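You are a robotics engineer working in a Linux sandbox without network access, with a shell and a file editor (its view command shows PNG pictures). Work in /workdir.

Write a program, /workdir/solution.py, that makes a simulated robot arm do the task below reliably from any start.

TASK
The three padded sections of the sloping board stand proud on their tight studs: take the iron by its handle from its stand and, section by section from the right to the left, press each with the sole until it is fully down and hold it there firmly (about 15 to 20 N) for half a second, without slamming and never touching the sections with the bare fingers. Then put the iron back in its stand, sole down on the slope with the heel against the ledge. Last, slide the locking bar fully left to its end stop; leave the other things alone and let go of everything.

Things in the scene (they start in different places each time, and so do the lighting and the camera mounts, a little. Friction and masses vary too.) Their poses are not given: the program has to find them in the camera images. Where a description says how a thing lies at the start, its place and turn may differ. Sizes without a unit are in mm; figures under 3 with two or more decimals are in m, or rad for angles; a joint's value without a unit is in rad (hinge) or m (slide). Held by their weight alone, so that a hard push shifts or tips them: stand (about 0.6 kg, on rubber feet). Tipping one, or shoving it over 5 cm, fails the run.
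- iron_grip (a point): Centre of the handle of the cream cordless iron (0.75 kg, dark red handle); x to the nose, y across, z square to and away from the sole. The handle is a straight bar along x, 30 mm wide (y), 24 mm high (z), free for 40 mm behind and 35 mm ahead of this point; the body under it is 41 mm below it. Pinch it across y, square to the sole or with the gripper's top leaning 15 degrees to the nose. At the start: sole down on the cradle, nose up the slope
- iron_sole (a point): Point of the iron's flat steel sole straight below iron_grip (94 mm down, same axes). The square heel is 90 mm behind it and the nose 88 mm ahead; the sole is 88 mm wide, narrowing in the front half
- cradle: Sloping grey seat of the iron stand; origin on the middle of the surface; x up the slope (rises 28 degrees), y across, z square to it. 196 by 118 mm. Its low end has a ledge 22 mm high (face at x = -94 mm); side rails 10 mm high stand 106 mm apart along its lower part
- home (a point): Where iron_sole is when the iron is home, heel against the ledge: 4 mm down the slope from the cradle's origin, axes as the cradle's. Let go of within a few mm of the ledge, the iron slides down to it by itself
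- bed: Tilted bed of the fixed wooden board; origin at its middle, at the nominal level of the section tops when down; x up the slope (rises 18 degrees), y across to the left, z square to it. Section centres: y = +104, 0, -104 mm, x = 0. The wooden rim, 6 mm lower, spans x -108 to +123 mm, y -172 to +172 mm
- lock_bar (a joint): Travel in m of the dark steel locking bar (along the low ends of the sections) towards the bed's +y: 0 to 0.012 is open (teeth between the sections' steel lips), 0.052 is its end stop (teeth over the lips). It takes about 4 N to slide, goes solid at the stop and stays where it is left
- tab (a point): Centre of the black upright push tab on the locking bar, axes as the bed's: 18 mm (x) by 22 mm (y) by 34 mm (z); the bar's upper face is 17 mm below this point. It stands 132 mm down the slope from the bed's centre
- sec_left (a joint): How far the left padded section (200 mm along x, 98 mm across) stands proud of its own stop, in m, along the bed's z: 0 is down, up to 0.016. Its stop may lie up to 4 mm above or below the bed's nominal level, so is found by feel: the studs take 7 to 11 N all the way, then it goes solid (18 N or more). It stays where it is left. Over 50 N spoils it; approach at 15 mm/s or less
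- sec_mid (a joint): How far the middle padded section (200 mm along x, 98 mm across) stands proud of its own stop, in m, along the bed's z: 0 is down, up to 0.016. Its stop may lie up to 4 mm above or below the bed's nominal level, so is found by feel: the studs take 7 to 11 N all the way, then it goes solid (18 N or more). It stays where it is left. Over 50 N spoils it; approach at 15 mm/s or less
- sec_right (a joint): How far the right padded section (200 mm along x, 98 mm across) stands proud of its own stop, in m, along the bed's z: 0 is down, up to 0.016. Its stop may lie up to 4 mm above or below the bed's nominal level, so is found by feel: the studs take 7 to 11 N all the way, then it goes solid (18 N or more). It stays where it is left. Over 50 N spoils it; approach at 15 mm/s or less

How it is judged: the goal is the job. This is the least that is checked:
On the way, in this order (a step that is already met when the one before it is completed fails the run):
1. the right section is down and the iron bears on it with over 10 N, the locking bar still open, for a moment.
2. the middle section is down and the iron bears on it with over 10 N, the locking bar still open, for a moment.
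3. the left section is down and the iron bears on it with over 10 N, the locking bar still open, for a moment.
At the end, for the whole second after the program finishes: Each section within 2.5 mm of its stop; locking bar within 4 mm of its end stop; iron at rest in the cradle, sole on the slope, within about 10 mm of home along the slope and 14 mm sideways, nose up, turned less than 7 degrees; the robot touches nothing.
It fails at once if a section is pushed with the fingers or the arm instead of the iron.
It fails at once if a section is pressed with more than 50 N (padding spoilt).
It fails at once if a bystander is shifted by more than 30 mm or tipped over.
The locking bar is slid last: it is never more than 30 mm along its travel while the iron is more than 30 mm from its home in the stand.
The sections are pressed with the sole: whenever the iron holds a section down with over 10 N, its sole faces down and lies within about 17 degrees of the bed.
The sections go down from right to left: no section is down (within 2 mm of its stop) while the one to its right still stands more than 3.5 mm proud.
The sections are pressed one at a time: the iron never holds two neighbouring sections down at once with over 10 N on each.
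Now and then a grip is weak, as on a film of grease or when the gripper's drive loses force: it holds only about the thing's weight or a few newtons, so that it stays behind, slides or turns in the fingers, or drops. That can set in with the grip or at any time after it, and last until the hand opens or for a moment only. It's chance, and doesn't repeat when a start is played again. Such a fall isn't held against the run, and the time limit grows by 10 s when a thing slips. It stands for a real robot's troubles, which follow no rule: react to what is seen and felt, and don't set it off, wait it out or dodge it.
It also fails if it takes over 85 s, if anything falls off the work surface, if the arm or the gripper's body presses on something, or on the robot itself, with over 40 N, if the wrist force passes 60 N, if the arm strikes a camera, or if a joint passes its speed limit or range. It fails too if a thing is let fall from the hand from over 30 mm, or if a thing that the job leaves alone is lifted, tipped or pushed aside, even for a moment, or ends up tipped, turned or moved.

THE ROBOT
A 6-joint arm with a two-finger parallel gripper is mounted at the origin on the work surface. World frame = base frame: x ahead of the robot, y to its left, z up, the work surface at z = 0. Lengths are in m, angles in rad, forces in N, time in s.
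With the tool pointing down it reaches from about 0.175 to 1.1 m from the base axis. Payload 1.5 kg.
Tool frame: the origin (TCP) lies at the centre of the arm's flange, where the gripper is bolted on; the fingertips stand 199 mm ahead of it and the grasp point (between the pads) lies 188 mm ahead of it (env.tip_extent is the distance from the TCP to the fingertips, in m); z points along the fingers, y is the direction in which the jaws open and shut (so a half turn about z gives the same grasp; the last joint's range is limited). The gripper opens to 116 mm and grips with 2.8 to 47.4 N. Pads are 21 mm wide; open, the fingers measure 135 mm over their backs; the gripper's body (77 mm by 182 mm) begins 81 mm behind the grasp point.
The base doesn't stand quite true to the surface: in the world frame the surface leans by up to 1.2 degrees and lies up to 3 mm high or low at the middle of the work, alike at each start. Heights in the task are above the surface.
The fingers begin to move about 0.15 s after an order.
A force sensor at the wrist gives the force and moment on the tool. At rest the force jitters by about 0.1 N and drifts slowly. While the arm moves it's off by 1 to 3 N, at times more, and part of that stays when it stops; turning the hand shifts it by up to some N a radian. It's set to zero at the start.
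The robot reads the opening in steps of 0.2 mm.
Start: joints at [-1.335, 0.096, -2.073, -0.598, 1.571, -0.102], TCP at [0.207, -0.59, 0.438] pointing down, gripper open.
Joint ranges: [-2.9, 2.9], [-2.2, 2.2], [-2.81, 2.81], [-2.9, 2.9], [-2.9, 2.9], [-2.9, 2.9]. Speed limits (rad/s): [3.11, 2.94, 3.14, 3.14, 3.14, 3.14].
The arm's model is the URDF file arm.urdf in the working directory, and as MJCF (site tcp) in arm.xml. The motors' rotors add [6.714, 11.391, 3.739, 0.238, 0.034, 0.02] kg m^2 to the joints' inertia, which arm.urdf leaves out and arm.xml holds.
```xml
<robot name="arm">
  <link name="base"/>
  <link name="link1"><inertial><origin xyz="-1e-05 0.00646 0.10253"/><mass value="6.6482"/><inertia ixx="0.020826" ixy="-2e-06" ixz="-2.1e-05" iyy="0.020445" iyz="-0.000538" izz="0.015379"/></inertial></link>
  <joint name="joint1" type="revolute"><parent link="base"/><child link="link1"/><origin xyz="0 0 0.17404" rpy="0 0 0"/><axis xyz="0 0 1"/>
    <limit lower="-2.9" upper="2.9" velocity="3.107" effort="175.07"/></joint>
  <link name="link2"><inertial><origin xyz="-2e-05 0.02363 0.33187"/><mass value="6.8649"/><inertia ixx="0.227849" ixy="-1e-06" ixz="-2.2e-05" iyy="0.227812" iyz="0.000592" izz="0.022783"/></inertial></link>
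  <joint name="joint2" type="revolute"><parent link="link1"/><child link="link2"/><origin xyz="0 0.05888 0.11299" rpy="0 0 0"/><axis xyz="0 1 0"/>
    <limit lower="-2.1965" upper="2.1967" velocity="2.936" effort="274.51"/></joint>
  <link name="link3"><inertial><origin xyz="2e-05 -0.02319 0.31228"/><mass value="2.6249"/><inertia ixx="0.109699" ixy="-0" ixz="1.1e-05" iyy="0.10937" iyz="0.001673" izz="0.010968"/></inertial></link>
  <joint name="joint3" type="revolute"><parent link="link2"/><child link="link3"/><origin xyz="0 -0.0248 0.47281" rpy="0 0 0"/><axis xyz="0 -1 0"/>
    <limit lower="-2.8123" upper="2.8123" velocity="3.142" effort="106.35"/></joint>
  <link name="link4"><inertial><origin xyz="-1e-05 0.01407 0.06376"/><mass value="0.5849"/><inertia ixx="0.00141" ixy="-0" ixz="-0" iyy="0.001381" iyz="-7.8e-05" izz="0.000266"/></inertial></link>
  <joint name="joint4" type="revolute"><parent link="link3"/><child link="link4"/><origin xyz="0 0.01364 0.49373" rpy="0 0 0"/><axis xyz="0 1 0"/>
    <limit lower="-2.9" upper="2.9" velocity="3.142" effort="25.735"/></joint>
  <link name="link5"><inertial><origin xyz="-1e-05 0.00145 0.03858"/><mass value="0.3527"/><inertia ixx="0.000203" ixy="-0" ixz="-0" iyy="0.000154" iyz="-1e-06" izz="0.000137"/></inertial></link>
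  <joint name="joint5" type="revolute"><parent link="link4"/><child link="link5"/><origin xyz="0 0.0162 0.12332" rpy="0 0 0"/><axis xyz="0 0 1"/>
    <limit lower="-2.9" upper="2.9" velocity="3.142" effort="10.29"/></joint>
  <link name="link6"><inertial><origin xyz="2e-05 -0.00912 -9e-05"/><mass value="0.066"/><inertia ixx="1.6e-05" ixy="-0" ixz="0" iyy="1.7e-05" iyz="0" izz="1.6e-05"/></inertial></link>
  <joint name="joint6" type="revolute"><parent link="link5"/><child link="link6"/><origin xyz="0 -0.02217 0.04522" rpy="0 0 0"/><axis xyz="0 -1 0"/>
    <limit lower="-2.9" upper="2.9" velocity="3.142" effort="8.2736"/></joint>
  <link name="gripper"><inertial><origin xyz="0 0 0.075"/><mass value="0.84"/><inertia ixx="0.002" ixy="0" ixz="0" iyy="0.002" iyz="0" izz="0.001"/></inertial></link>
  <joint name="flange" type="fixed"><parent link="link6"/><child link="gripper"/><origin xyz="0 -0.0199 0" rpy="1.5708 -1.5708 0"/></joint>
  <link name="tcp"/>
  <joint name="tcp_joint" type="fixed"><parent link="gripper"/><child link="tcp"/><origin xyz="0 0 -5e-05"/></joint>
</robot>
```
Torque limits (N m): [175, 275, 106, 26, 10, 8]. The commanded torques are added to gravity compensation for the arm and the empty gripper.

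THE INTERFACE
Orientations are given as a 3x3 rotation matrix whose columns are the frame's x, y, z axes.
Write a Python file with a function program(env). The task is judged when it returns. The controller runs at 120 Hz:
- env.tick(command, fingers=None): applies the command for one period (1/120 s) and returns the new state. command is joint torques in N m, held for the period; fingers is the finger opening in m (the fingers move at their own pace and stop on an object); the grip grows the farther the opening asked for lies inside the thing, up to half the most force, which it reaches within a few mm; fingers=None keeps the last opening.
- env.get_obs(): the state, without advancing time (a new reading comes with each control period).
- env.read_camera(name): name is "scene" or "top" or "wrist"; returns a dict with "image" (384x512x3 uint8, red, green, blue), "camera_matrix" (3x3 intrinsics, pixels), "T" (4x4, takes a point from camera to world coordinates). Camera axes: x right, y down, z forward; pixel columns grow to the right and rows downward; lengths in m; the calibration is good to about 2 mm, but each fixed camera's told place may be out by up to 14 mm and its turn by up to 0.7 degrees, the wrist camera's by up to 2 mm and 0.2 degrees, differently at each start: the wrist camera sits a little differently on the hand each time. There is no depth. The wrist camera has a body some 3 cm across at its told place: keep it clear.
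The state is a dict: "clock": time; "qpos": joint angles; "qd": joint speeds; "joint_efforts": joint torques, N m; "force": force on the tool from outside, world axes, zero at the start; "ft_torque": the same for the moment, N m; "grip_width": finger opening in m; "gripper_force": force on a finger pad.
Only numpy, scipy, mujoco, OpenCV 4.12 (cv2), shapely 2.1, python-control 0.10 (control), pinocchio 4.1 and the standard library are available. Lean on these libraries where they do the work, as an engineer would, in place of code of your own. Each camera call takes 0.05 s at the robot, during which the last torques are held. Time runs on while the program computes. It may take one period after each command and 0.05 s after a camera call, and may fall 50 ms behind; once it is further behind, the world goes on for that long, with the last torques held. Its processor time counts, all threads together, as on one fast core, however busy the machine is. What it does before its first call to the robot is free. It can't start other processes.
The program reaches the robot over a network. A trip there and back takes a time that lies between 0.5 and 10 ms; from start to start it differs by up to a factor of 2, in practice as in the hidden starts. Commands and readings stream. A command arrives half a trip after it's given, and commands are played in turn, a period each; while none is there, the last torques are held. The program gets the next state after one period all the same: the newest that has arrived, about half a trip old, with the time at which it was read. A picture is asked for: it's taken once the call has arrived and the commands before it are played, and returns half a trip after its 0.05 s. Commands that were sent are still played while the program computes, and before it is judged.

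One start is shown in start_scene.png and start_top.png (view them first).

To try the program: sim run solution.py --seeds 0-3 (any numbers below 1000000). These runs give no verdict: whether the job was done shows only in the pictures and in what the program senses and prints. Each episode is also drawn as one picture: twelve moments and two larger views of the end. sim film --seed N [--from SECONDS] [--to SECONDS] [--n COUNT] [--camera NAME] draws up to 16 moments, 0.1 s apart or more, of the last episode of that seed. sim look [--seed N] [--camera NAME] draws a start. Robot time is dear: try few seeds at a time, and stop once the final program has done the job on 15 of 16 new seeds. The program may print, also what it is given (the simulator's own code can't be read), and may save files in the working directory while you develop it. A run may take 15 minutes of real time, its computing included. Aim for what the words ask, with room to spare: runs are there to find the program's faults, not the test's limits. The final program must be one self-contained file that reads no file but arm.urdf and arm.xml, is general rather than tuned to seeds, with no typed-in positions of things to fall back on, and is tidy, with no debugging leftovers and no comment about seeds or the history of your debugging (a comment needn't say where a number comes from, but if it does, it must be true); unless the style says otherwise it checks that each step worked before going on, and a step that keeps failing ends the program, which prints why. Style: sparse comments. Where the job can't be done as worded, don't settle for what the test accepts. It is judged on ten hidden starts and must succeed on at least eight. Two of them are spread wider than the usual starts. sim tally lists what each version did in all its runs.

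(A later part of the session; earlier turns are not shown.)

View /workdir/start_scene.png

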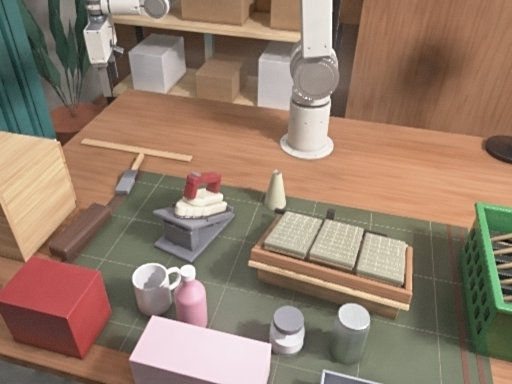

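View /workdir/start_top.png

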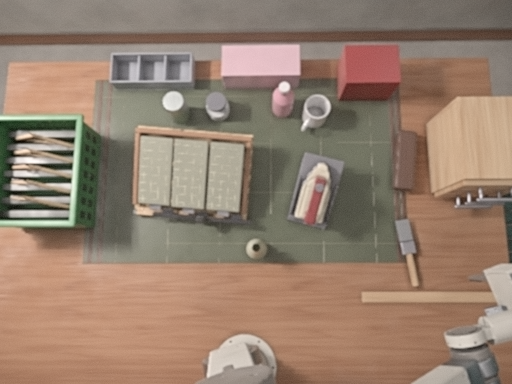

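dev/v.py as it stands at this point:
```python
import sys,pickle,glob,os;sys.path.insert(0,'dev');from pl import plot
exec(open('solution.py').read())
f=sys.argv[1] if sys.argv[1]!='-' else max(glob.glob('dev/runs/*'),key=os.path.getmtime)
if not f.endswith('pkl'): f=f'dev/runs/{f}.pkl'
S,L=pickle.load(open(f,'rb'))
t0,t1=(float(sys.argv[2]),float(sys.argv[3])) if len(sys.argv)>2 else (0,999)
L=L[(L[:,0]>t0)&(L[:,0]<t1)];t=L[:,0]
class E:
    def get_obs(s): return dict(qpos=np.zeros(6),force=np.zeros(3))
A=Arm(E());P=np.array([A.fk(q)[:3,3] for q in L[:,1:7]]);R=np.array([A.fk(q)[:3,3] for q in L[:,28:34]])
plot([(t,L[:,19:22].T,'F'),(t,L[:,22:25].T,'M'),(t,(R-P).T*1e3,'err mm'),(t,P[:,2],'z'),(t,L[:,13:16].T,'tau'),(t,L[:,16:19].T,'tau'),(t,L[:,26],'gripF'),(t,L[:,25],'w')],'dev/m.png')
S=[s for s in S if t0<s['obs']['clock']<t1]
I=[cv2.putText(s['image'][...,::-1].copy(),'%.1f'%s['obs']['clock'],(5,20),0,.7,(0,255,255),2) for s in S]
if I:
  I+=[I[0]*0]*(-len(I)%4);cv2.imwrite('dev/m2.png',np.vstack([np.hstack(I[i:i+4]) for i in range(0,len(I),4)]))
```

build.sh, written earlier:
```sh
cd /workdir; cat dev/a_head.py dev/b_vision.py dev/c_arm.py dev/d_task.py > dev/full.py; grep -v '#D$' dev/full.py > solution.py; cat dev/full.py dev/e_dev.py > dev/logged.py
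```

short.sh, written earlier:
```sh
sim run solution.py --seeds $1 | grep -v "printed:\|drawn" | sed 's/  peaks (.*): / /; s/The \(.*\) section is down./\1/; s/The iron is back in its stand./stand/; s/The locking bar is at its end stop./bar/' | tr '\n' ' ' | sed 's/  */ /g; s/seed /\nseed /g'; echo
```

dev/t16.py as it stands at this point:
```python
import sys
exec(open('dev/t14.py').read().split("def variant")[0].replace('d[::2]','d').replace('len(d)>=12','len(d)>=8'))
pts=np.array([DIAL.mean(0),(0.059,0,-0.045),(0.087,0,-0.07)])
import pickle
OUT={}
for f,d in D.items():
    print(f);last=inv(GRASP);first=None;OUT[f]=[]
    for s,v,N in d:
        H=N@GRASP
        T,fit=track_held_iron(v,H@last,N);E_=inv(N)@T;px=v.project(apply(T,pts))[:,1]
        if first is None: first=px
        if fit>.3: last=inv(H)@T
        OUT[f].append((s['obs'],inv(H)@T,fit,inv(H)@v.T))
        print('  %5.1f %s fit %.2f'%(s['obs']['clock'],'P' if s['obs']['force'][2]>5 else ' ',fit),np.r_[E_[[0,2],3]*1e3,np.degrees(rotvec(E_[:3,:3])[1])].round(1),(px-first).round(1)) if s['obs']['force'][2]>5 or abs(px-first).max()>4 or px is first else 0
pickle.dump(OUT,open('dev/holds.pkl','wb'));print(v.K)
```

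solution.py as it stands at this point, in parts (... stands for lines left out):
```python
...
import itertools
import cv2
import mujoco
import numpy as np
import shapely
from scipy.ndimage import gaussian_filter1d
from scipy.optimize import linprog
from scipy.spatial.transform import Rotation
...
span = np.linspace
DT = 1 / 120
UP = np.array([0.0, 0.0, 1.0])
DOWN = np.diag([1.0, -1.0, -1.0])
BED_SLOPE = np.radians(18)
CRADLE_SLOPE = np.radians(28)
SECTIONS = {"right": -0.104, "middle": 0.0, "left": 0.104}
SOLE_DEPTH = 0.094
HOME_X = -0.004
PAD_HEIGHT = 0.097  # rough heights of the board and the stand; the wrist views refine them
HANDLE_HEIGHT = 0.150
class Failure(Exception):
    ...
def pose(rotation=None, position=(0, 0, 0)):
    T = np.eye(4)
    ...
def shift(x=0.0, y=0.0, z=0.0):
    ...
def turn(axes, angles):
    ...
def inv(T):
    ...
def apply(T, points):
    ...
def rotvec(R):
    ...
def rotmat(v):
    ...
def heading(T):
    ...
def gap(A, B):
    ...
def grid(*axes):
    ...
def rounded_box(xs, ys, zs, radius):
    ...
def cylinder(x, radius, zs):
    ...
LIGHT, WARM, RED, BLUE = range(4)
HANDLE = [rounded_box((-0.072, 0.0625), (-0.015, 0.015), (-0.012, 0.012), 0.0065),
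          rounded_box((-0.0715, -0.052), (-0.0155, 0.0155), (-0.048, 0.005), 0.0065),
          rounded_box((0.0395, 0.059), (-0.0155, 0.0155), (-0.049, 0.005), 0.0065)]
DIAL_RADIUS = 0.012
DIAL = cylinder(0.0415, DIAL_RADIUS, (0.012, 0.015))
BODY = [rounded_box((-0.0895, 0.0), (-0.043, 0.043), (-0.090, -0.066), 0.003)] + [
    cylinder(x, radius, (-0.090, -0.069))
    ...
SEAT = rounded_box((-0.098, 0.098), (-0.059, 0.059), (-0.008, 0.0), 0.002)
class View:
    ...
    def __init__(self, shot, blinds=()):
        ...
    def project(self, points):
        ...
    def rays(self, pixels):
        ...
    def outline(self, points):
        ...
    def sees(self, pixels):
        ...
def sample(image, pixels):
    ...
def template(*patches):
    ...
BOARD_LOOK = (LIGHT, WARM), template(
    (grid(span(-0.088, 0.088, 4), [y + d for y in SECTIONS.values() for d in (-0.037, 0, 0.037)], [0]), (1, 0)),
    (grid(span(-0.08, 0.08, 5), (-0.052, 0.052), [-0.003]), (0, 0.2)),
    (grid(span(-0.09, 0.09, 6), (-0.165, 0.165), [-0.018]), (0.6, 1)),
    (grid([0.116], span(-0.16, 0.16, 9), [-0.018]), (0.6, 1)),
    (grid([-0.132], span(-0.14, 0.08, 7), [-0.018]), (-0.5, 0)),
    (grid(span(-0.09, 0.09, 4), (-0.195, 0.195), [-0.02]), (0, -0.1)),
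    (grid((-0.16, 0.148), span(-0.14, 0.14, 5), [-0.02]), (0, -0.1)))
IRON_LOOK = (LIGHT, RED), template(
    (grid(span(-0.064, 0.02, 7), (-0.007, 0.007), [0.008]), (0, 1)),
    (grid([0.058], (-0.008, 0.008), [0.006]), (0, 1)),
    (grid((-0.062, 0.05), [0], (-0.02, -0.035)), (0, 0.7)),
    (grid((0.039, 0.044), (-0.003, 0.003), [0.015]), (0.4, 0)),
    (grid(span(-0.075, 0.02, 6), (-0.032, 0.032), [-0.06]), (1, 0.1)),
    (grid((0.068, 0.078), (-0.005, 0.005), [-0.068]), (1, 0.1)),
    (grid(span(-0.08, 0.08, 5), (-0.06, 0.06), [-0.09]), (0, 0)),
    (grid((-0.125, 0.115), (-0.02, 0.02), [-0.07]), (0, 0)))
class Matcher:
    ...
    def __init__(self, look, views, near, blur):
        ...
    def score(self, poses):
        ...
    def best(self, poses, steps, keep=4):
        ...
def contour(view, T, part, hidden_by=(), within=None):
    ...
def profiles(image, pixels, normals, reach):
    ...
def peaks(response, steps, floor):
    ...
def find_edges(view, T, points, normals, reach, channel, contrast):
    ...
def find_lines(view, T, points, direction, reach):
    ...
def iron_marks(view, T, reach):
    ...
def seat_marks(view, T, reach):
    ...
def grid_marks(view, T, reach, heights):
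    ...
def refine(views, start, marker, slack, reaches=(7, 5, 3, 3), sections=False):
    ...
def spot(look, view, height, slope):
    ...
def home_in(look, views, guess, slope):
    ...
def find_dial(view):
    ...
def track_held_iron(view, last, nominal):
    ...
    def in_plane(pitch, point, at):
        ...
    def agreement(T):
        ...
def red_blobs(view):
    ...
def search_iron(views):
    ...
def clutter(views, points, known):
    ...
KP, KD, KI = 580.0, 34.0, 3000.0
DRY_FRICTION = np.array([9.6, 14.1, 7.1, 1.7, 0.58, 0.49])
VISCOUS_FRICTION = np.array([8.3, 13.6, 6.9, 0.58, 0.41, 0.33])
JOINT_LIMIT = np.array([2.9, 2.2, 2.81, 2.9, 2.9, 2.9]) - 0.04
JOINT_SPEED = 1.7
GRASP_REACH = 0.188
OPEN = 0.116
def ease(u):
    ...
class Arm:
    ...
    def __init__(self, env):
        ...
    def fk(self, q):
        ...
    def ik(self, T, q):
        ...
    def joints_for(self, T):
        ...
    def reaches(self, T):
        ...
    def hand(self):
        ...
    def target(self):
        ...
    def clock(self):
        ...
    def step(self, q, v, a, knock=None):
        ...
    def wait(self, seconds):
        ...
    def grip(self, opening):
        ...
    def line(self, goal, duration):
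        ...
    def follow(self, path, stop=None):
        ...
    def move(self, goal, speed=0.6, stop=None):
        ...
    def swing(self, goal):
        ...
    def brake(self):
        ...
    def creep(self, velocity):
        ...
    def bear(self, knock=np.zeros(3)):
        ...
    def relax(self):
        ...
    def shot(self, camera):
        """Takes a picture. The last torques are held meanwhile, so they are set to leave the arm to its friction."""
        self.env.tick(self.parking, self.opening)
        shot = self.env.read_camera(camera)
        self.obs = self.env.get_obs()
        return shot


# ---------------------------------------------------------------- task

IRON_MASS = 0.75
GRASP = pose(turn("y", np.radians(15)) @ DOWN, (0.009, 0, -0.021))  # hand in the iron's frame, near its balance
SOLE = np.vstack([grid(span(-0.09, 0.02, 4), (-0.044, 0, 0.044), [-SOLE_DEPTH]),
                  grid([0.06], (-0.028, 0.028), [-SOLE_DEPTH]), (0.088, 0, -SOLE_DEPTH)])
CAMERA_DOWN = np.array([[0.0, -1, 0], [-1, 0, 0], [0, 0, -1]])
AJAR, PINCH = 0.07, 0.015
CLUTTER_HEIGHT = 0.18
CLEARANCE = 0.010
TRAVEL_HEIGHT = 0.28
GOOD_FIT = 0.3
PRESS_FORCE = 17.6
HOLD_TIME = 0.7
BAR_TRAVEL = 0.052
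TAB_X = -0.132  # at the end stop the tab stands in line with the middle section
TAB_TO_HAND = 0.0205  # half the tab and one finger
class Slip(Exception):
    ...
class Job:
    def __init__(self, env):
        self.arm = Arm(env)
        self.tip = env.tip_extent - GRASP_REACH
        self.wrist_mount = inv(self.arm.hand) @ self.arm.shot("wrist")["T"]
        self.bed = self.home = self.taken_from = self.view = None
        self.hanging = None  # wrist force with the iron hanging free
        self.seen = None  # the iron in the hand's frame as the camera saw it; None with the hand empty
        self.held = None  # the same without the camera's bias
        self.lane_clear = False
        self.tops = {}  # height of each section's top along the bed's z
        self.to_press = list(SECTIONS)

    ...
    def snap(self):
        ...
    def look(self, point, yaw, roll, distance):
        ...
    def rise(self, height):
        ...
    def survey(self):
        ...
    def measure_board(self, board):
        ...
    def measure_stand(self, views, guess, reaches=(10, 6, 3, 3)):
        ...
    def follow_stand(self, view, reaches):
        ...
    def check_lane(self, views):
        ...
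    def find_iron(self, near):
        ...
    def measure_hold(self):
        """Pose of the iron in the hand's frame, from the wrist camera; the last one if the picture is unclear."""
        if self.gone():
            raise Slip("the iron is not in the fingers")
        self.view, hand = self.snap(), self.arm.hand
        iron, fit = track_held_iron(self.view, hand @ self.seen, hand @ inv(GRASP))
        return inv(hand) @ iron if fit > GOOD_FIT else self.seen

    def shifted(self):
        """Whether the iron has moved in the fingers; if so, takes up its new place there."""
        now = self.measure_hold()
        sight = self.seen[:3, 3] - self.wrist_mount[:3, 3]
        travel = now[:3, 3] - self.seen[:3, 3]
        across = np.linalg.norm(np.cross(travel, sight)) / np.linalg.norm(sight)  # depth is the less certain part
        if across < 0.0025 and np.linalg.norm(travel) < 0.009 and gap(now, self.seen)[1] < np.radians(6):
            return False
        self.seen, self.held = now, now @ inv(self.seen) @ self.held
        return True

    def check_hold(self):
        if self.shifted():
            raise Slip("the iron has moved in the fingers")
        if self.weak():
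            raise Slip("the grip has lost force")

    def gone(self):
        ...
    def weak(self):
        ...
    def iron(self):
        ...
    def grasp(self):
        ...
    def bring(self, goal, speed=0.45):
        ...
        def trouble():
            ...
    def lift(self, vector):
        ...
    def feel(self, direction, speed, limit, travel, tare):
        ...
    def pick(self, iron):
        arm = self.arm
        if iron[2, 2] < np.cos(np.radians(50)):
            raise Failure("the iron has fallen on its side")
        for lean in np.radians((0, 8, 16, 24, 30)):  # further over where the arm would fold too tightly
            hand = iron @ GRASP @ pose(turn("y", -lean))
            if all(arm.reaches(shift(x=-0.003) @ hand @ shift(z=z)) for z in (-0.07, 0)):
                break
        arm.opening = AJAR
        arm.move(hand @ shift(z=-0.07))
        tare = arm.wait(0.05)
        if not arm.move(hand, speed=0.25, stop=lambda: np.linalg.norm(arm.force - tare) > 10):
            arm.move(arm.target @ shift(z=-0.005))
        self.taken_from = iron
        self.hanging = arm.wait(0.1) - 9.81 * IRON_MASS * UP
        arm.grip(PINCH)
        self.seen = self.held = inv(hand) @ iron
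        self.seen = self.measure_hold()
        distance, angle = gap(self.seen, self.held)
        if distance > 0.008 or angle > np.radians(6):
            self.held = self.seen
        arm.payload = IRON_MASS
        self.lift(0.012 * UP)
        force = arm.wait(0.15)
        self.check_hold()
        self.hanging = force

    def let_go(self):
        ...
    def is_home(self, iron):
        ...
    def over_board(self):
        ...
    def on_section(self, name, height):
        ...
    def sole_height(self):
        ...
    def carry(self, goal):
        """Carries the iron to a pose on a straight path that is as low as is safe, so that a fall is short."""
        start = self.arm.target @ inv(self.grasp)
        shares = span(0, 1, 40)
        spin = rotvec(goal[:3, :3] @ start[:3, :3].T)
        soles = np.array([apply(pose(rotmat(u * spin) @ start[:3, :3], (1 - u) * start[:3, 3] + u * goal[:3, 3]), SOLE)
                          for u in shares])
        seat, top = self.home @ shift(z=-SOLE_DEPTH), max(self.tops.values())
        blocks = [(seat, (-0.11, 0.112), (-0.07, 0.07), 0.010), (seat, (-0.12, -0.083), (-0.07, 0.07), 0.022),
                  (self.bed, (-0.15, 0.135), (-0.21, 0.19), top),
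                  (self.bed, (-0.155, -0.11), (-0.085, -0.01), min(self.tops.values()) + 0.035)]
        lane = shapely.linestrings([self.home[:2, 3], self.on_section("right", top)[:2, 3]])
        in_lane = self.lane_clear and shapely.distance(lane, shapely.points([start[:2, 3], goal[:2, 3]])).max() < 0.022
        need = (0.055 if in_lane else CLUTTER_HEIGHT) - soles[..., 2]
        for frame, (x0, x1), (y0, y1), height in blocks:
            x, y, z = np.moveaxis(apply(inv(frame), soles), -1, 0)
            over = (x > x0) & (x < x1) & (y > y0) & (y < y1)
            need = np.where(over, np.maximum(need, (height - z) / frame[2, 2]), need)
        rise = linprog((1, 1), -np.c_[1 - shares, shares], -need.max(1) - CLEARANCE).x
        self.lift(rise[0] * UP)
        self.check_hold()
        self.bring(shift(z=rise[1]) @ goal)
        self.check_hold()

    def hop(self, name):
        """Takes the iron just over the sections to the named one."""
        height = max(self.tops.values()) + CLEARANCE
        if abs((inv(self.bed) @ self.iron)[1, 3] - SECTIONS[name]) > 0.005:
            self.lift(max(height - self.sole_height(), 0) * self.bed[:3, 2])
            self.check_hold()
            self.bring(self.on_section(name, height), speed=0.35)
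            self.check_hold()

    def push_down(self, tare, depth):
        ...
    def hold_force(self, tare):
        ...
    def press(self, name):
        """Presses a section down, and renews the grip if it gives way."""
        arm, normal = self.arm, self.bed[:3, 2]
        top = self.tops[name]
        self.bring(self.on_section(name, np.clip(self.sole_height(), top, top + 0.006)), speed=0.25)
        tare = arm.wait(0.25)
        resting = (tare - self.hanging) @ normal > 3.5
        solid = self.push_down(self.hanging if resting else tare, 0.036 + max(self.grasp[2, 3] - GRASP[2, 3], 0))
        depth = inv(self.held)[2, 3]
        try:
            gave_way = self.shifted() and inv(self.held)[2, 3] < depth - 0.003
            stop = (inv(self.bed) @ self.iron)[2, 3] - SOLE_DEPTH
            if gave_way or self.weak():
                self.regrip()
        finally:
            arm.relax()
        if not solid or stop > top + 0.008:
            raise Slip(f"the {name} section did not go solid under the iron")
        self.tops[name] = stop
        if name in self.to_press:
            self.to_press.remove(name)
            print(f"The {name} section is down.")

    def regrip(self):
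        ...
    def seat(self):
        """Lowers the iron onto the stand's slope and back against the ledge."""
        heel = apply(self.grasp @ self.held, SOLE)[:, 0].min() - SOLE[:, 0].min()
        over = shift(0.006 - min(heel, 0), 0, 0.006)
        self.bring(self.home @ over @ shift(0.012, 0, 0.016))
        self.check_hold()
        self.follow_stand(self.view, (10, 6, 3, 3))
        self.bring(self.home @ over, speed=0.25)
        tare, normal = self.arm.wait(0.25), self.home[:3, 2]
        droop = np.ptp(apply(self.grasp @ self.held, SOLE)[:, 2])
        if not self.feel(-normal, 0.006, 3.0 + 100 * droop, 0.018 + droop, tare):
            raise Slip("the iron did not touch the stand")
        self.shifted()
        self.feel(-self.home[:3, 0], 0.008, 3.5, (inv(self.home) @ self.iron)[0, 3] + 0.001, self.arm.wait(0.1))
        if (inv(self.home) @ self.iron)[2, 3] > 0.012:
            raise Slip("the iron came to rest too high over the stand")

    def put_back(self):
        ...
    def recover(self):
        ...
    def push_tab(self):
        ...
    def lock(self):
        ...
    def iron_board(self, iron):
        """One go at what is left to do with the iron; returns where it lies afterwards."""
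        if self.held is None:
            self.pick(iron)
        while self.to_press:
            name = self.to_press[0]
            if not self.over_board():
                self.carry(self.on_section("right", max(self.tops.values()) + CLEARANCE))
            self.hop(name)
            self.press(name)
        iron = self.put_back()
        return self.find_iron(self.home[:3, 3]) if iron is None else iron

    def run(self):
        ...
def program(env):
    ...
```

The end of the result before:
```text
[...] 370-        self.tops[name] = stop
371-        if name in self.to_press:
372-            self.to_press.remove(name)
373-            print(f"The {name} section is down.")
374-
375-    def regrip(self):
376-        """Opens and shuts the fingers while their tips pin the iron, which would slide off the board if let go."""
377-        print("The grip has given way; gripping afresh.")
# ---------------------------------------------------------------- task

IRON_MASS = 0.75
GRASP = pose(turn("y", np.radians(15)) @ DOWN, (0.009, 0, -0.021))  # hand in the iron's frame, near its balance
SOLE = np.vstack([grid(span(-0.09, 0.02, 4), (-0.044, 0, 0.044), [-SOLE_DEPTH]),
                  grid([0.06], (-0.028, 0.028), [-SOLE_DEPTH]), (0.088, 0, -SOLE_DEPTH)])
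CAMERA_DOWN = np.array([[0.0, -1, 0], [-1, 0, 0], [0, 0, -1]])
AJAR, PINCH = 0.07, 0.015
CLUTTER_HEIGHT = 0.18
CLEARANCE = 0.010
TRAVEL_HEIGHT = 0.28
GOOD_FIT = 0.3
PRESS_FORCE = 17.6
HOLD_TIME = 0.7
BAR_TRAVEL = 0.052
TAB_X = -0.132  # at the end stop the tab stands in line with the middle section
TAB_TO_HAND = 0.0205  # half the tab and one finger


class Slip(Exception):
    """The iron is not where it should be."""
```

```bash
cd /workdir && python - <<'E'
p='dev/d_task.py'; s=open(p).read()
old=s[s.index("    def shifted(self):"):s.index("    def check_hold(self):")]
new='''    def post_shift(self, now):
        """How far the handle's front post has moved down the wrist picture, in m. Surer than the fit's depth."""
        a, b = (apply(inv(self.wrist_mount) @ T, FRONT_POST) for T in (self.seen, now))
        return b[1] / b[2] * a[2] - a[1]

    def shifted(self):
        """Whether the iron has moved in the fingers; if so, takes up its new place there."""
        now = self.measure_hold()
        distance, angle = gap(now, self.seen)
        sag = -(inv(self.seen) @ now)[2, 3]
        if abs(self.post_shift(now)) < 0.0025 and sag < 0.006 and distance < 0.009 and angle < np.radians(6):
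            return False
        self.seen, self.held = now, now @ inv(self.seen) @ self.held
        return True

'''
s=s.replace(old,new)
old=s[s.index("        depth = inv(self.held)[2, 3]\n"):s.index("        if not solid or stop > top + 0.008:")]
new='''        try:
            if self.post_shift(self.measure_hold()) > 0.0032 or self.weak():
                self.regrip()
            stop = (inv(self.bed) @ self.iron)[2, 3] - SOLE_DEPTH
            print(name, "top", round(self.tops[name] * 1e3, 1), "stop", round(stop * 1e3, 1), solid, resting)  #D
        finally:
            arm.relax()
'''
s=s.replace(old,new)
s=s.replace("CAMERA_DOWN = ","FRONT_POST = (0.05, 0, -0.016)\nCAMERA_DOWN = ",1)
open(p,'w').write(s)
E
sh dev/build.sh; cat > dev/t17.py <<'E'
import pickle
exec(open('solution.py').read())
O=pickle.load(open('dev/holds.pkl','rb'));quiet=[];hang=[]
for f,d in O.items():
    J=Job.__new__(Job);J.wrist_mount=d[0][3];J.seen=J.held=d[0][1];ev=[];t=d[0][0]['clock']
    for o,T,fit,_ in d[1:]:
        if fit<.3: continue
        J.measure_hold=lambda:T;ps=J.post_shift(T)*1e3;di,an=gap(T,J.seen);sag=-(inv(J.seen)@T)[2,3]*1e3
        tag='%.0fs(%.1f,%.1f,%.1f,%.0f)'%(o['clock'],ps,sag,di*1e3,np.degrees(an))
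        if o['force'][2]>5:
            if ps>3.2: ev.append('REGRIP'+tag);J.shifted()
            else: quiet.append(ps)
        elif J.shifted(): ev.append(tag)
        else: hang.append((abs(ps),sag,di*1e3,np.degrees(an)))
    print(f,*ev)
print(len(quiet),np.sort(quiet)[-8:].round(1));print(len(hang),np.percentile(hang,[50,90,99],axis=0).round(1))
E
python dev/t17.py
```

```text
dev/runs/00686b.pkl 13s(-1.2,7.1,7.7,0)
dev/runs/192c3e.pkl
dev/runs/19c8f6.pkl 10s(-2.7,2.1,2.4,4)
dev/runs/2b11ad.pkl
dev/runs/4219ee.pkl 12s(-2.2,6.5,6.8,5)
dev/runs/59be92.pkl 12s(1.4,33.8,40.4,2) 24s(-3.0,-26.9,33.6,5) 24s(6.2,-5.9,6.1,5) 35s(-1.6,-2.1,2.2,9)
dev/runs/8dbc30.pkl REGRIP25s(13.8,-5.9,14.7,2) 26s(15.8,1.5,21.6,1)
dev/runs/8de91f.pkl
dev/runs/9c6158.pkl REGRIP21s(24.9,-7.3,27.5,2) 28s(-26.2,7.4,27.0,2)
dev/runs/a0845c.pkl
dev/runs/ab636e.pkl 19s(-9.3,41.6,43.0,1) 30s(11.1,-38.4,39.9,1) 35s(-3.9,27.4,30.2,7) 45s(3.1,-30.0,32.0,6)
dev/runs/ad24ba.pkl 10s(0.0,11.7,13.7,0) 14s(-0.6,-10.2,12.4,1) REGRIP32s(19.2,-10.4,19.5,1)
dev/runs/e98eb2.pkl
dev/runs/ee663e.pkl 11s(-1.6,3.2,3.6,8) 17s(2.5,-0.9,1.5,6)
dev/runs/fd0d6e.pkl 19s(30.4,-5.5,36.7,2)
dev/old/e4753c.pkl 13s(-1.8,6.3,6.4,1)
dev/old/d0c268.pkl 10s(0.8,11.5,13.7,0) 14s(-1.9,-11.0,13.7,0)
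dev/old/df851f.pkl
dev/old/916f86.pkl
dev/old/813d3e.pkl
dev/old/087107.pkl
dev/old/a4582e.pkl
dev/old/214385014.pkl 9s(1.2,6.7,8.3,1)
dev/old/214385013.pkl
dev/old/214138565.pkl 9s(-2.9,0.4,2.7,2)
74 [1.5 1.6 1.6 1.6 1.7 1.8 2.1 2.1]
321 [[0.3 0.  1.2 0.7]
 [1.4 1.9 4.  2.8]
 [1.7 4.6 7.3 5. ]]
```

```bash
cd /workdir && sh dev/short.sh 3005; cat dev/logged.py dev/f_inject.py > dev/inj.py && echo "push_down 1 1.0 2.8 99 0.0297" > dev/mode && sim run dev/inj.py --seeds 19 | cut -c1-130
```

```text

seed 3005: ran (61.3 s, 0.47 s of it while the program computed) {'wrist_N': 19.52, 'joint_speed': 0.55} Slip at 12 s: the iron has moved in the fingers. right middle left stand bar Done. 1 run 
seed 19: ran (52.58 s, 0.8 s of it while the program computed)
  peaks (forces smoothed over 0.04 s; joint_speed as a share of its limit): {'wrist_N': 30.72, 'joint_speed': 0.55}
  printed:
    spot [613.8 160.4  97.    1.8 -18.   -0. ] 0.7640987813808628 [ 559.4 -158.   150.    -3.2  -28.    -0. ] 0.8127851957931397
    bed [-0.8  1.7  0.  -0.6  0.1 -0.2] [608.8 146.5  96.8   0.4 -17.8  -0.1] 0.9487179487179487 [ 0.0009 -0.0004 -0.0005]
    iron [ 548.9 -175.4  147.3   -4.3  -27.9   -0.1] [ 549.6 -174.   148.1   -4.3  -27.9   -0.1] 0.6307692307692307
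    stand [1.2 0.3 0.  0.3 0.  0. ] 0.5708154506437768
    lane 3817 64 0 0 False
      hold 9.53 [-1.1  0.7 -0.6 -0.   0.  -0.1] 0.55 23.7 [0.8 0.5 0.9]
      hold 10.07 [-1.8  0.8 -1.4 -0.1 -0.1  0. ] 0.57 23.7 [-0.1  0.  -6.4]
    carry False [0.1556 0.1109]
      hold 11.14 [-2.5  0.8 -3.5  0.  -2.   0.2] 0.58 23.7 [-0.3 -0.  -6. ]
      hold 12.38 [-3.6  0.9 -3.6  0.  -1.  -0.3] 0.51 23.7 [-0.1 -0.1 -6.2]
    INJ on 14.7833
       held 16.3 {1: 14.0, -1: 23.0}
      hold 22.69 [-16.8   0.7   9.9  -0.3   0.8  -0.4] 0.6 23.7 [-7.4 -1.5  8.6]
    The grip has given way; gripping afresh.
    INJ off 22.8417 5.117817415782611
      hold 23.56 [-17.6   0.2   9.4   0.3   0.6  -0.5] 0.62 26.0 [-3.6  1.8  5.5]
    right top 0.9 stop -9.7 True False
    The right section is down.
      hold 24.3 [-17.7  -0.1   5.3   0.3  -5.2  -0.1] 0.55 23.7 [-0.1  0.1 -6.8]
      hold 25.31 [-17.7   0.    6.4   0.3  -3.8  -0.3] 0.51 23.8 [-0.2  0.1 -6.2]
       held 17.4 {1: 14.0, -1: 20.0}
      hold 29.02 [-18.2  -0.1   8.6   0.5   0.3  -0.3] 0.61 26.3 [-9.1  0.1 10.7]
    middle top -0.4 stop -9.7 True False
    The middle section is down.
      hold 29.61 [-17.1  -0.2   6.4   0.6  -4.6  -0.4] 0.47 23.7 [-0.2  0.2 -6.8]
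      hold 30.61 [-17.9  -0.    6.2   0.4  -3.8  -0.4] 0.51 23.7 [-0.3 -0.2 -6.2]
       held 17.7 {1: 14.0, -1: 20.0}
      hold 34.42 [-17.7   0.1   9.4   0.4   0.6  -0.2] 0.56 26.4 [-9.  -0.6 11. ]
    left top -0.5 stop -10.4 True False
    The left section is down.
      hold 34.92 [-17.7  -0.1   6.5   0.5  -3.6  -0.3] 0.51 23.8 [-0.7  0.2 -6.9]
      hold 36.29 [-17.1   0.1   7.4   0.2  -3.4  -0.3] 0.53 23.8 [-0.4  0.3 -6.1]
    carry False [0.121  0.1393]
      hold 37.25 [-17.7  -0.2   6.6   0.6  -3.6  -0.4] 0.57 23.8 [-0.2  0.  -6.1]
      hold 38.5 [-17.6  -0.2   5.8   0.6  -4.1  -0.2] 0.59 23.7 [-0.4  0.5 -6.1]
      hold 39.52 [-16.7  -0.3   7.3   0.6  -3.5  -0. ] 0.56 23.7 [-0.4 -0.2 -6.3]
    stand [ 0.2 -1.5  0.  -0.3 -0.  -0. ] 0.4588235294117647
      hold 41.44 [-16.9  -0.1  10.1   0.5   0.7  -0. ] 0.59 24.9 [-3.1  0.3 -2.4]
    seat [ 7.3 -0.7  0.5  0.2  0.5 -0.4]
    seat [ 4.1 -0.5  0.4  0.4  0.4 -0.4]
    let go [-1.2 -5.9 -0.2 -0.2  0.3  0. ] 0.6020408163265306
    The iron is back in its stand.
    bar 0.0010216659544167901 13.950238141606915 6
    The locking bar is at its end stop.
    Done.
    dev/runs/31e636.pkl
seed 19 drawn, picture: /workdir/pics/film_47_19.png
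1 run
```

```bash
cd /workdir && export OMP_NUM_THREADS=1; python dev/v.py 31e636 13 45 >/dev/null 2>&1; sim film --seed 3005 --from 9.9 --to 12.9 --n 16 --camera wrist; cp pics/$(ls -t pics | head -1) dev/keep3005.png
```

View /workdir/dev/m.png

View /workdir/dev/keep3005.png

```text
picture: /workdir/pics/part_5_3005.png
```

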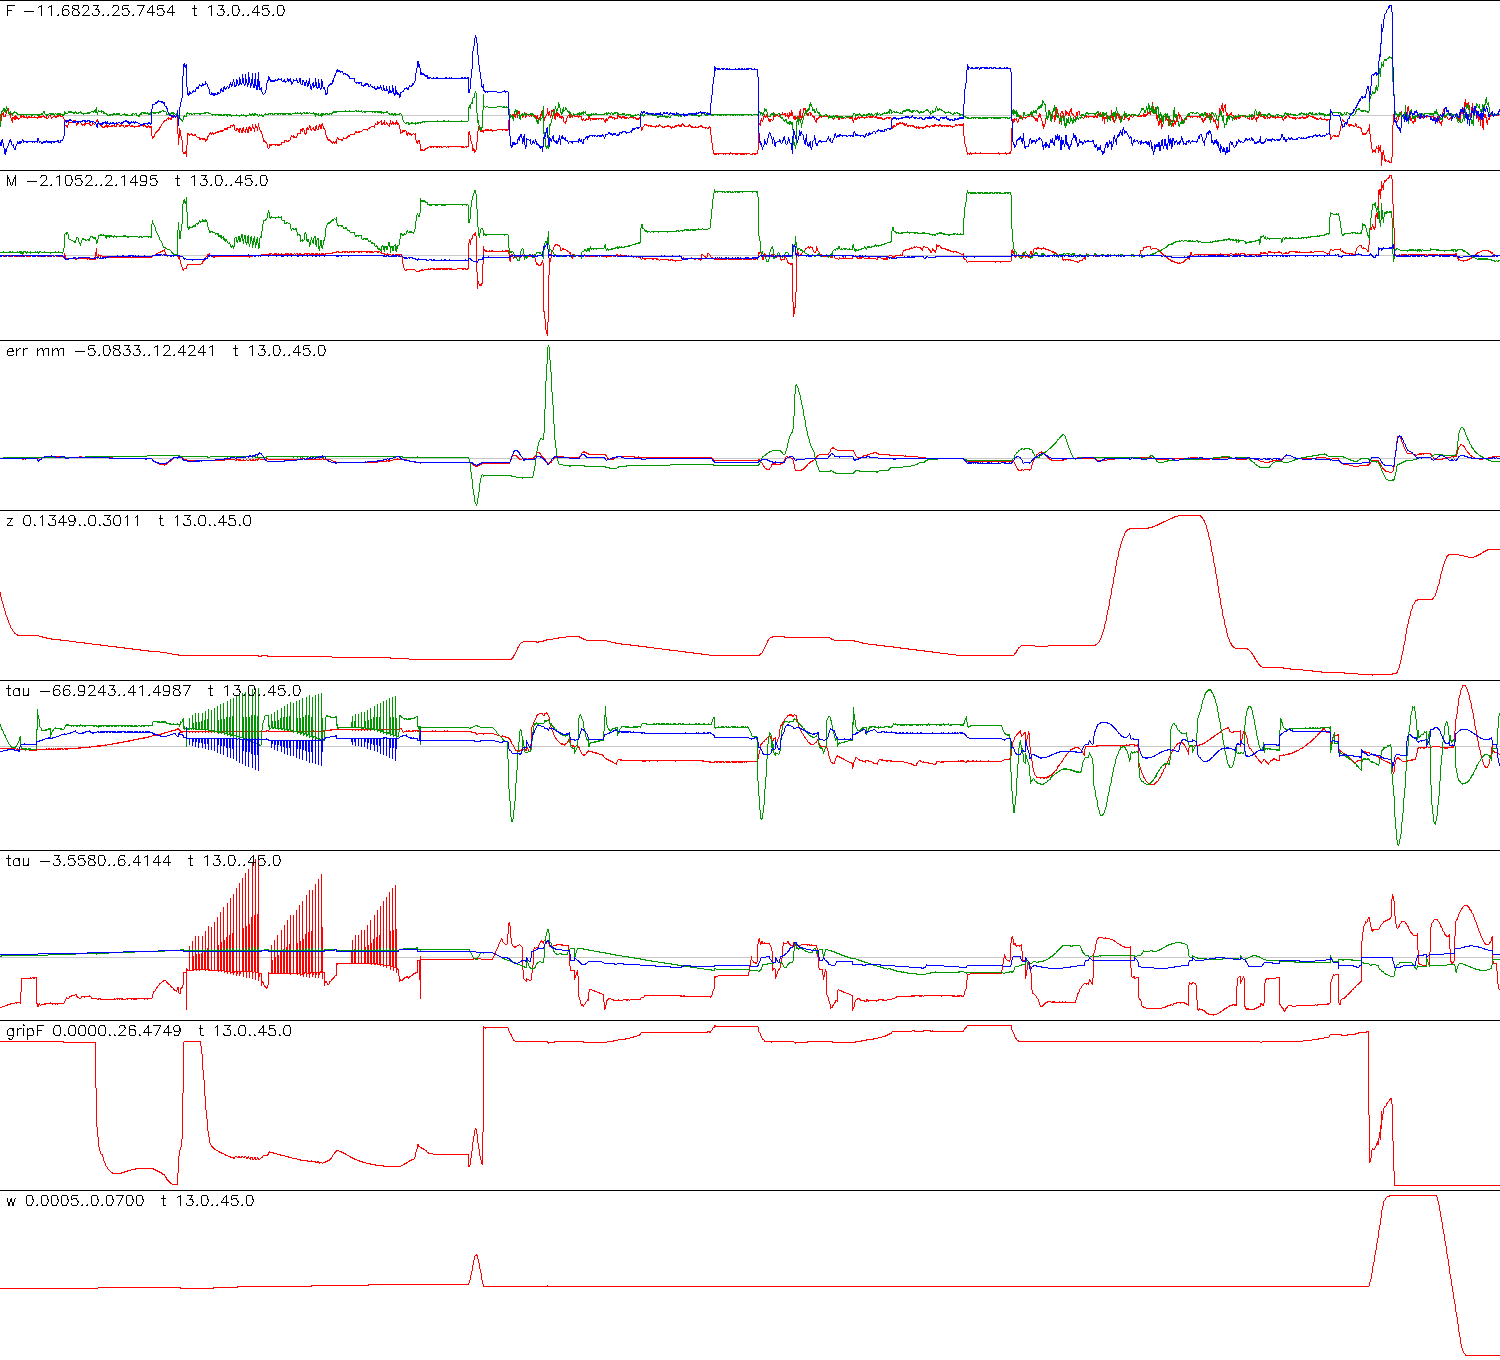

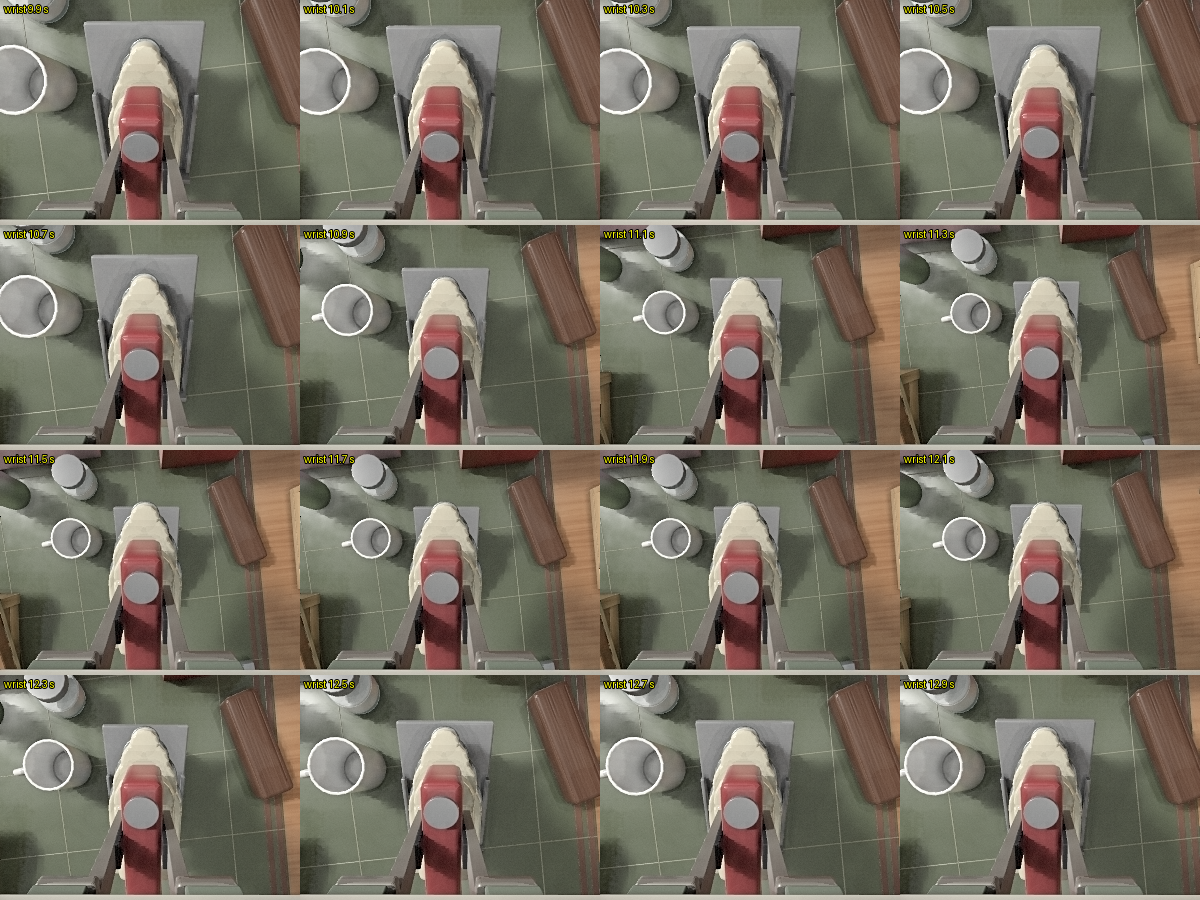

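```bash
cd /workdir && python - <<'E'
p='dev/d_task.py'; s=open(p).read()
def rep(a,b,n=1):
    global s
    assert s.count(a)==n,(a,s.count(a)); s=s.replace(a,b)
rep("        self.lane_clear = False\n","        self.clearance = CLEARANCE  # wider once the iron has moved in the fingers\n        self.lane_clear = False\n")
rep("        self.seen, self.held = now, now @ inv(self.seen) @ self.held\n","        self.seen, self.held = now, now @ inv(self.seen) @ self.held\n        self.clearance = 2.2 * CLEARANCE\n")
rep("        self.taken_from = iron\n","        self.taken_from, self.clearance = iron, CLEARANCE\n")
rep("-need.max(1) - CLEARANCE","-need.max(1) - self.clearance")
rep("max(self.tops.values()) + CLEARANCE","max(self.tops.values()) + self.clearance",2)
rep("np.clip(self.sole_height(), top, top + 0.006)","np.clip(self.sole_height(), top, top + self.clearance - 0.004)")
rep("""        solid = self.push_down(self.hanging if resting else tare, 0.036 + max(self.grasp[2, 3] - GRASP[2, 3], 0))
""","""        depth = self.clearance + 0.026 + max(self.grasp[2, 3] - GRASP[2, 3], 0)
        solid = self.push_down(self.hanging if resting else tare, depth)
""")
rep("""        if (inv(self.home) @ self.iron)[2, 3] > 0.012:
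""","""        self.feel(normal, 0.004, -4.0, 0.002, self.hanging)  # eases off, so that the fingertips open without dragging
        if (inv(self.home) @ self.iron)[2, 3] > 0.012:
""")
open(p,'w').write(s)
E
sh dev/build.sh; awk 'length>120' solution.py; grep -n "def feel" -A12 solution.py; grep -n "def seat(" -A20 solution.py
```

```text
806:    def feel(self, direction, speed, limit, travel, tare):
807-        """Creeps until the force against the motion passes the limit; False if it never does."""
808-        for _ in range(int(travel / speed / DT)):
809-            self.arm.creep(speed * direction)
810-            if (tare - self.arm.force) @ direction > limit:
811-                return True
812-            if self.gone():
813-                raise Slip("the iron has left the fingers")
814-        return False
815-
816-    def pick(self, iron):
817-        arm = self.arm
818-        if iron[2, 2] < np.cos(np.radians(50)):
973:    def seat(self):
974-        """Lowers the iron onto the stand's slope and back against the ledge."""
975-        heel = apply(self.grasp @ self.held, SOLE)[:, 0].min() - SOLE[:, 0].min()
976-        over = shift(0.006 - min(heel, 0), 0, 0.006)
977-        self.bring(self.home @ over @ shift(0.012, 0, 0.016))
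978-        self.check_hold()
979-        self.follow_stand(self.view, (10, 6, 3, 3))
980-        self.bring(self.home @ over, speed=0.25)
981-        tare, normal = self.arm.wait(0.25), self.home[:3, 2]
982-        droop = np.ptp(apply(self.grasp @ self.held, SOLE)[:, 2])
983-        if not self.feel(-normal, 0.006, 3.0 + 100 * droop, 0.018 + droop, tare):
984-            raise Slip("the iron did not touch the stand")
985-        self.shifted()
986-        self.feel(-self.home[:3, 0], 0.008, 3.5, (inv(self.home) @ self.iron)[0, 3] + 0.001, self.arm.wait(0.1))
987-        self.feel(normal, 0.004, -4.0, 0.002, self.hanging)  # eases off, so that the fingertips open without dragging
988-        if (inv(self.home) @ self.iron)[2, 3] > 0.012:
989-            raise Slip("the iron came to rest too high over the stand")
990-
991-    def put_back(self):
992-        if self.over_board():
993-            self.hop("right")
```

```bash
cd /workdir && sed -i 's/self.feel(normal, 0.004, -4.0, 0.002, self.hanging)/self.feel(normal, 0.004, -4.0, 0.002, tare)/' dev/d_task.py && sh dev/build.sh && cat dev/logged.py dev/f_inject.py > dev/inj.py && sim run dev/inj.py --seeds 19 | grep -v "  hold" | cut -c1-130; export OMP_NUM_THREADS=1; python dev/v.py - 13 52 >/dev/null 2>&1
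```

View /workdir/dev/m.png

```text
seed 19: ran (58.68 s, 0.78 s of it while the program computed)
  peaks (forces smoothed over 0.04 s; joint_speed as a share of its limit): {'wrist_N': 21.43, 'joint_speed': 0.55}
  printed:
    spot [613.8 160.4  97.    1.8 -18.   -0. ] 0.7640987813808628 [ 559.4 -158.   150.    -3.2  -28.    -0. ] 0.8127851957931397
    bed [-1.2  1.7  0.2 -0.3  0.2 -0.2] [608.8 146.5  96.8   0.4 -17.8  -0.1] 0.9487179487179487 [ 0.0008 -0.0004 -0.0004]
    iron [ 548.9 -175.4  147.3   -4.2  -27.8   -0.1] [ 549.7 -174.   148.2   -4.3  -27.9   -0.1] 0.6374570446735395
    stand [1.1 0.3 0.  0.3 0.  0. ] 0.5708154506437768
    lane 3828 58 0 0 False
    carry False [0.1556 0.1109]
    INJ on 14.75
       held 18.0 {1: 14.0, -1: 23.0}
    The grip has given way; gripping afresh.
    INJ off 21.7167 6.193257599838891
    right top 0.8 stop -9.7 True False
    The right section is down.
       held 18.3 {1: 14.0, -1: 20.0}
    middle top -0.4 stop -9.5 True False
    The middle section is down.
    Slip at 31 s: the iron has moved in the fingers.
       held 17.2 {1: 14.0, -1: 20.0}
    left top -0.4 stop -14.6 True False
    The left section is down.
    carry False [0.1214 0.1513]
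    stand [-0.3 -0.3  0.1 -1.1 -0.  -0. ] 0.5209580838323353
    seat [ 7.3 -0.7  1.1  0.5  0.7  0. ]
    seat [ 2.9 -0.8  1.1  0.4  0.6 -0.1]
    let go [-1.9 -0.6 -0.2 -0.3  0.3  0. ] 0.6322418136020151
    The iron is back in its stand.
    bar 0.0010661087642958762 14.721097301590744 6
    The locking bar is at its end stop.
    Done.
    dev/runs/d564c6.pkl
seed 19 drawn, picture: /workdir/pics/film_48_19.png
1 run
```

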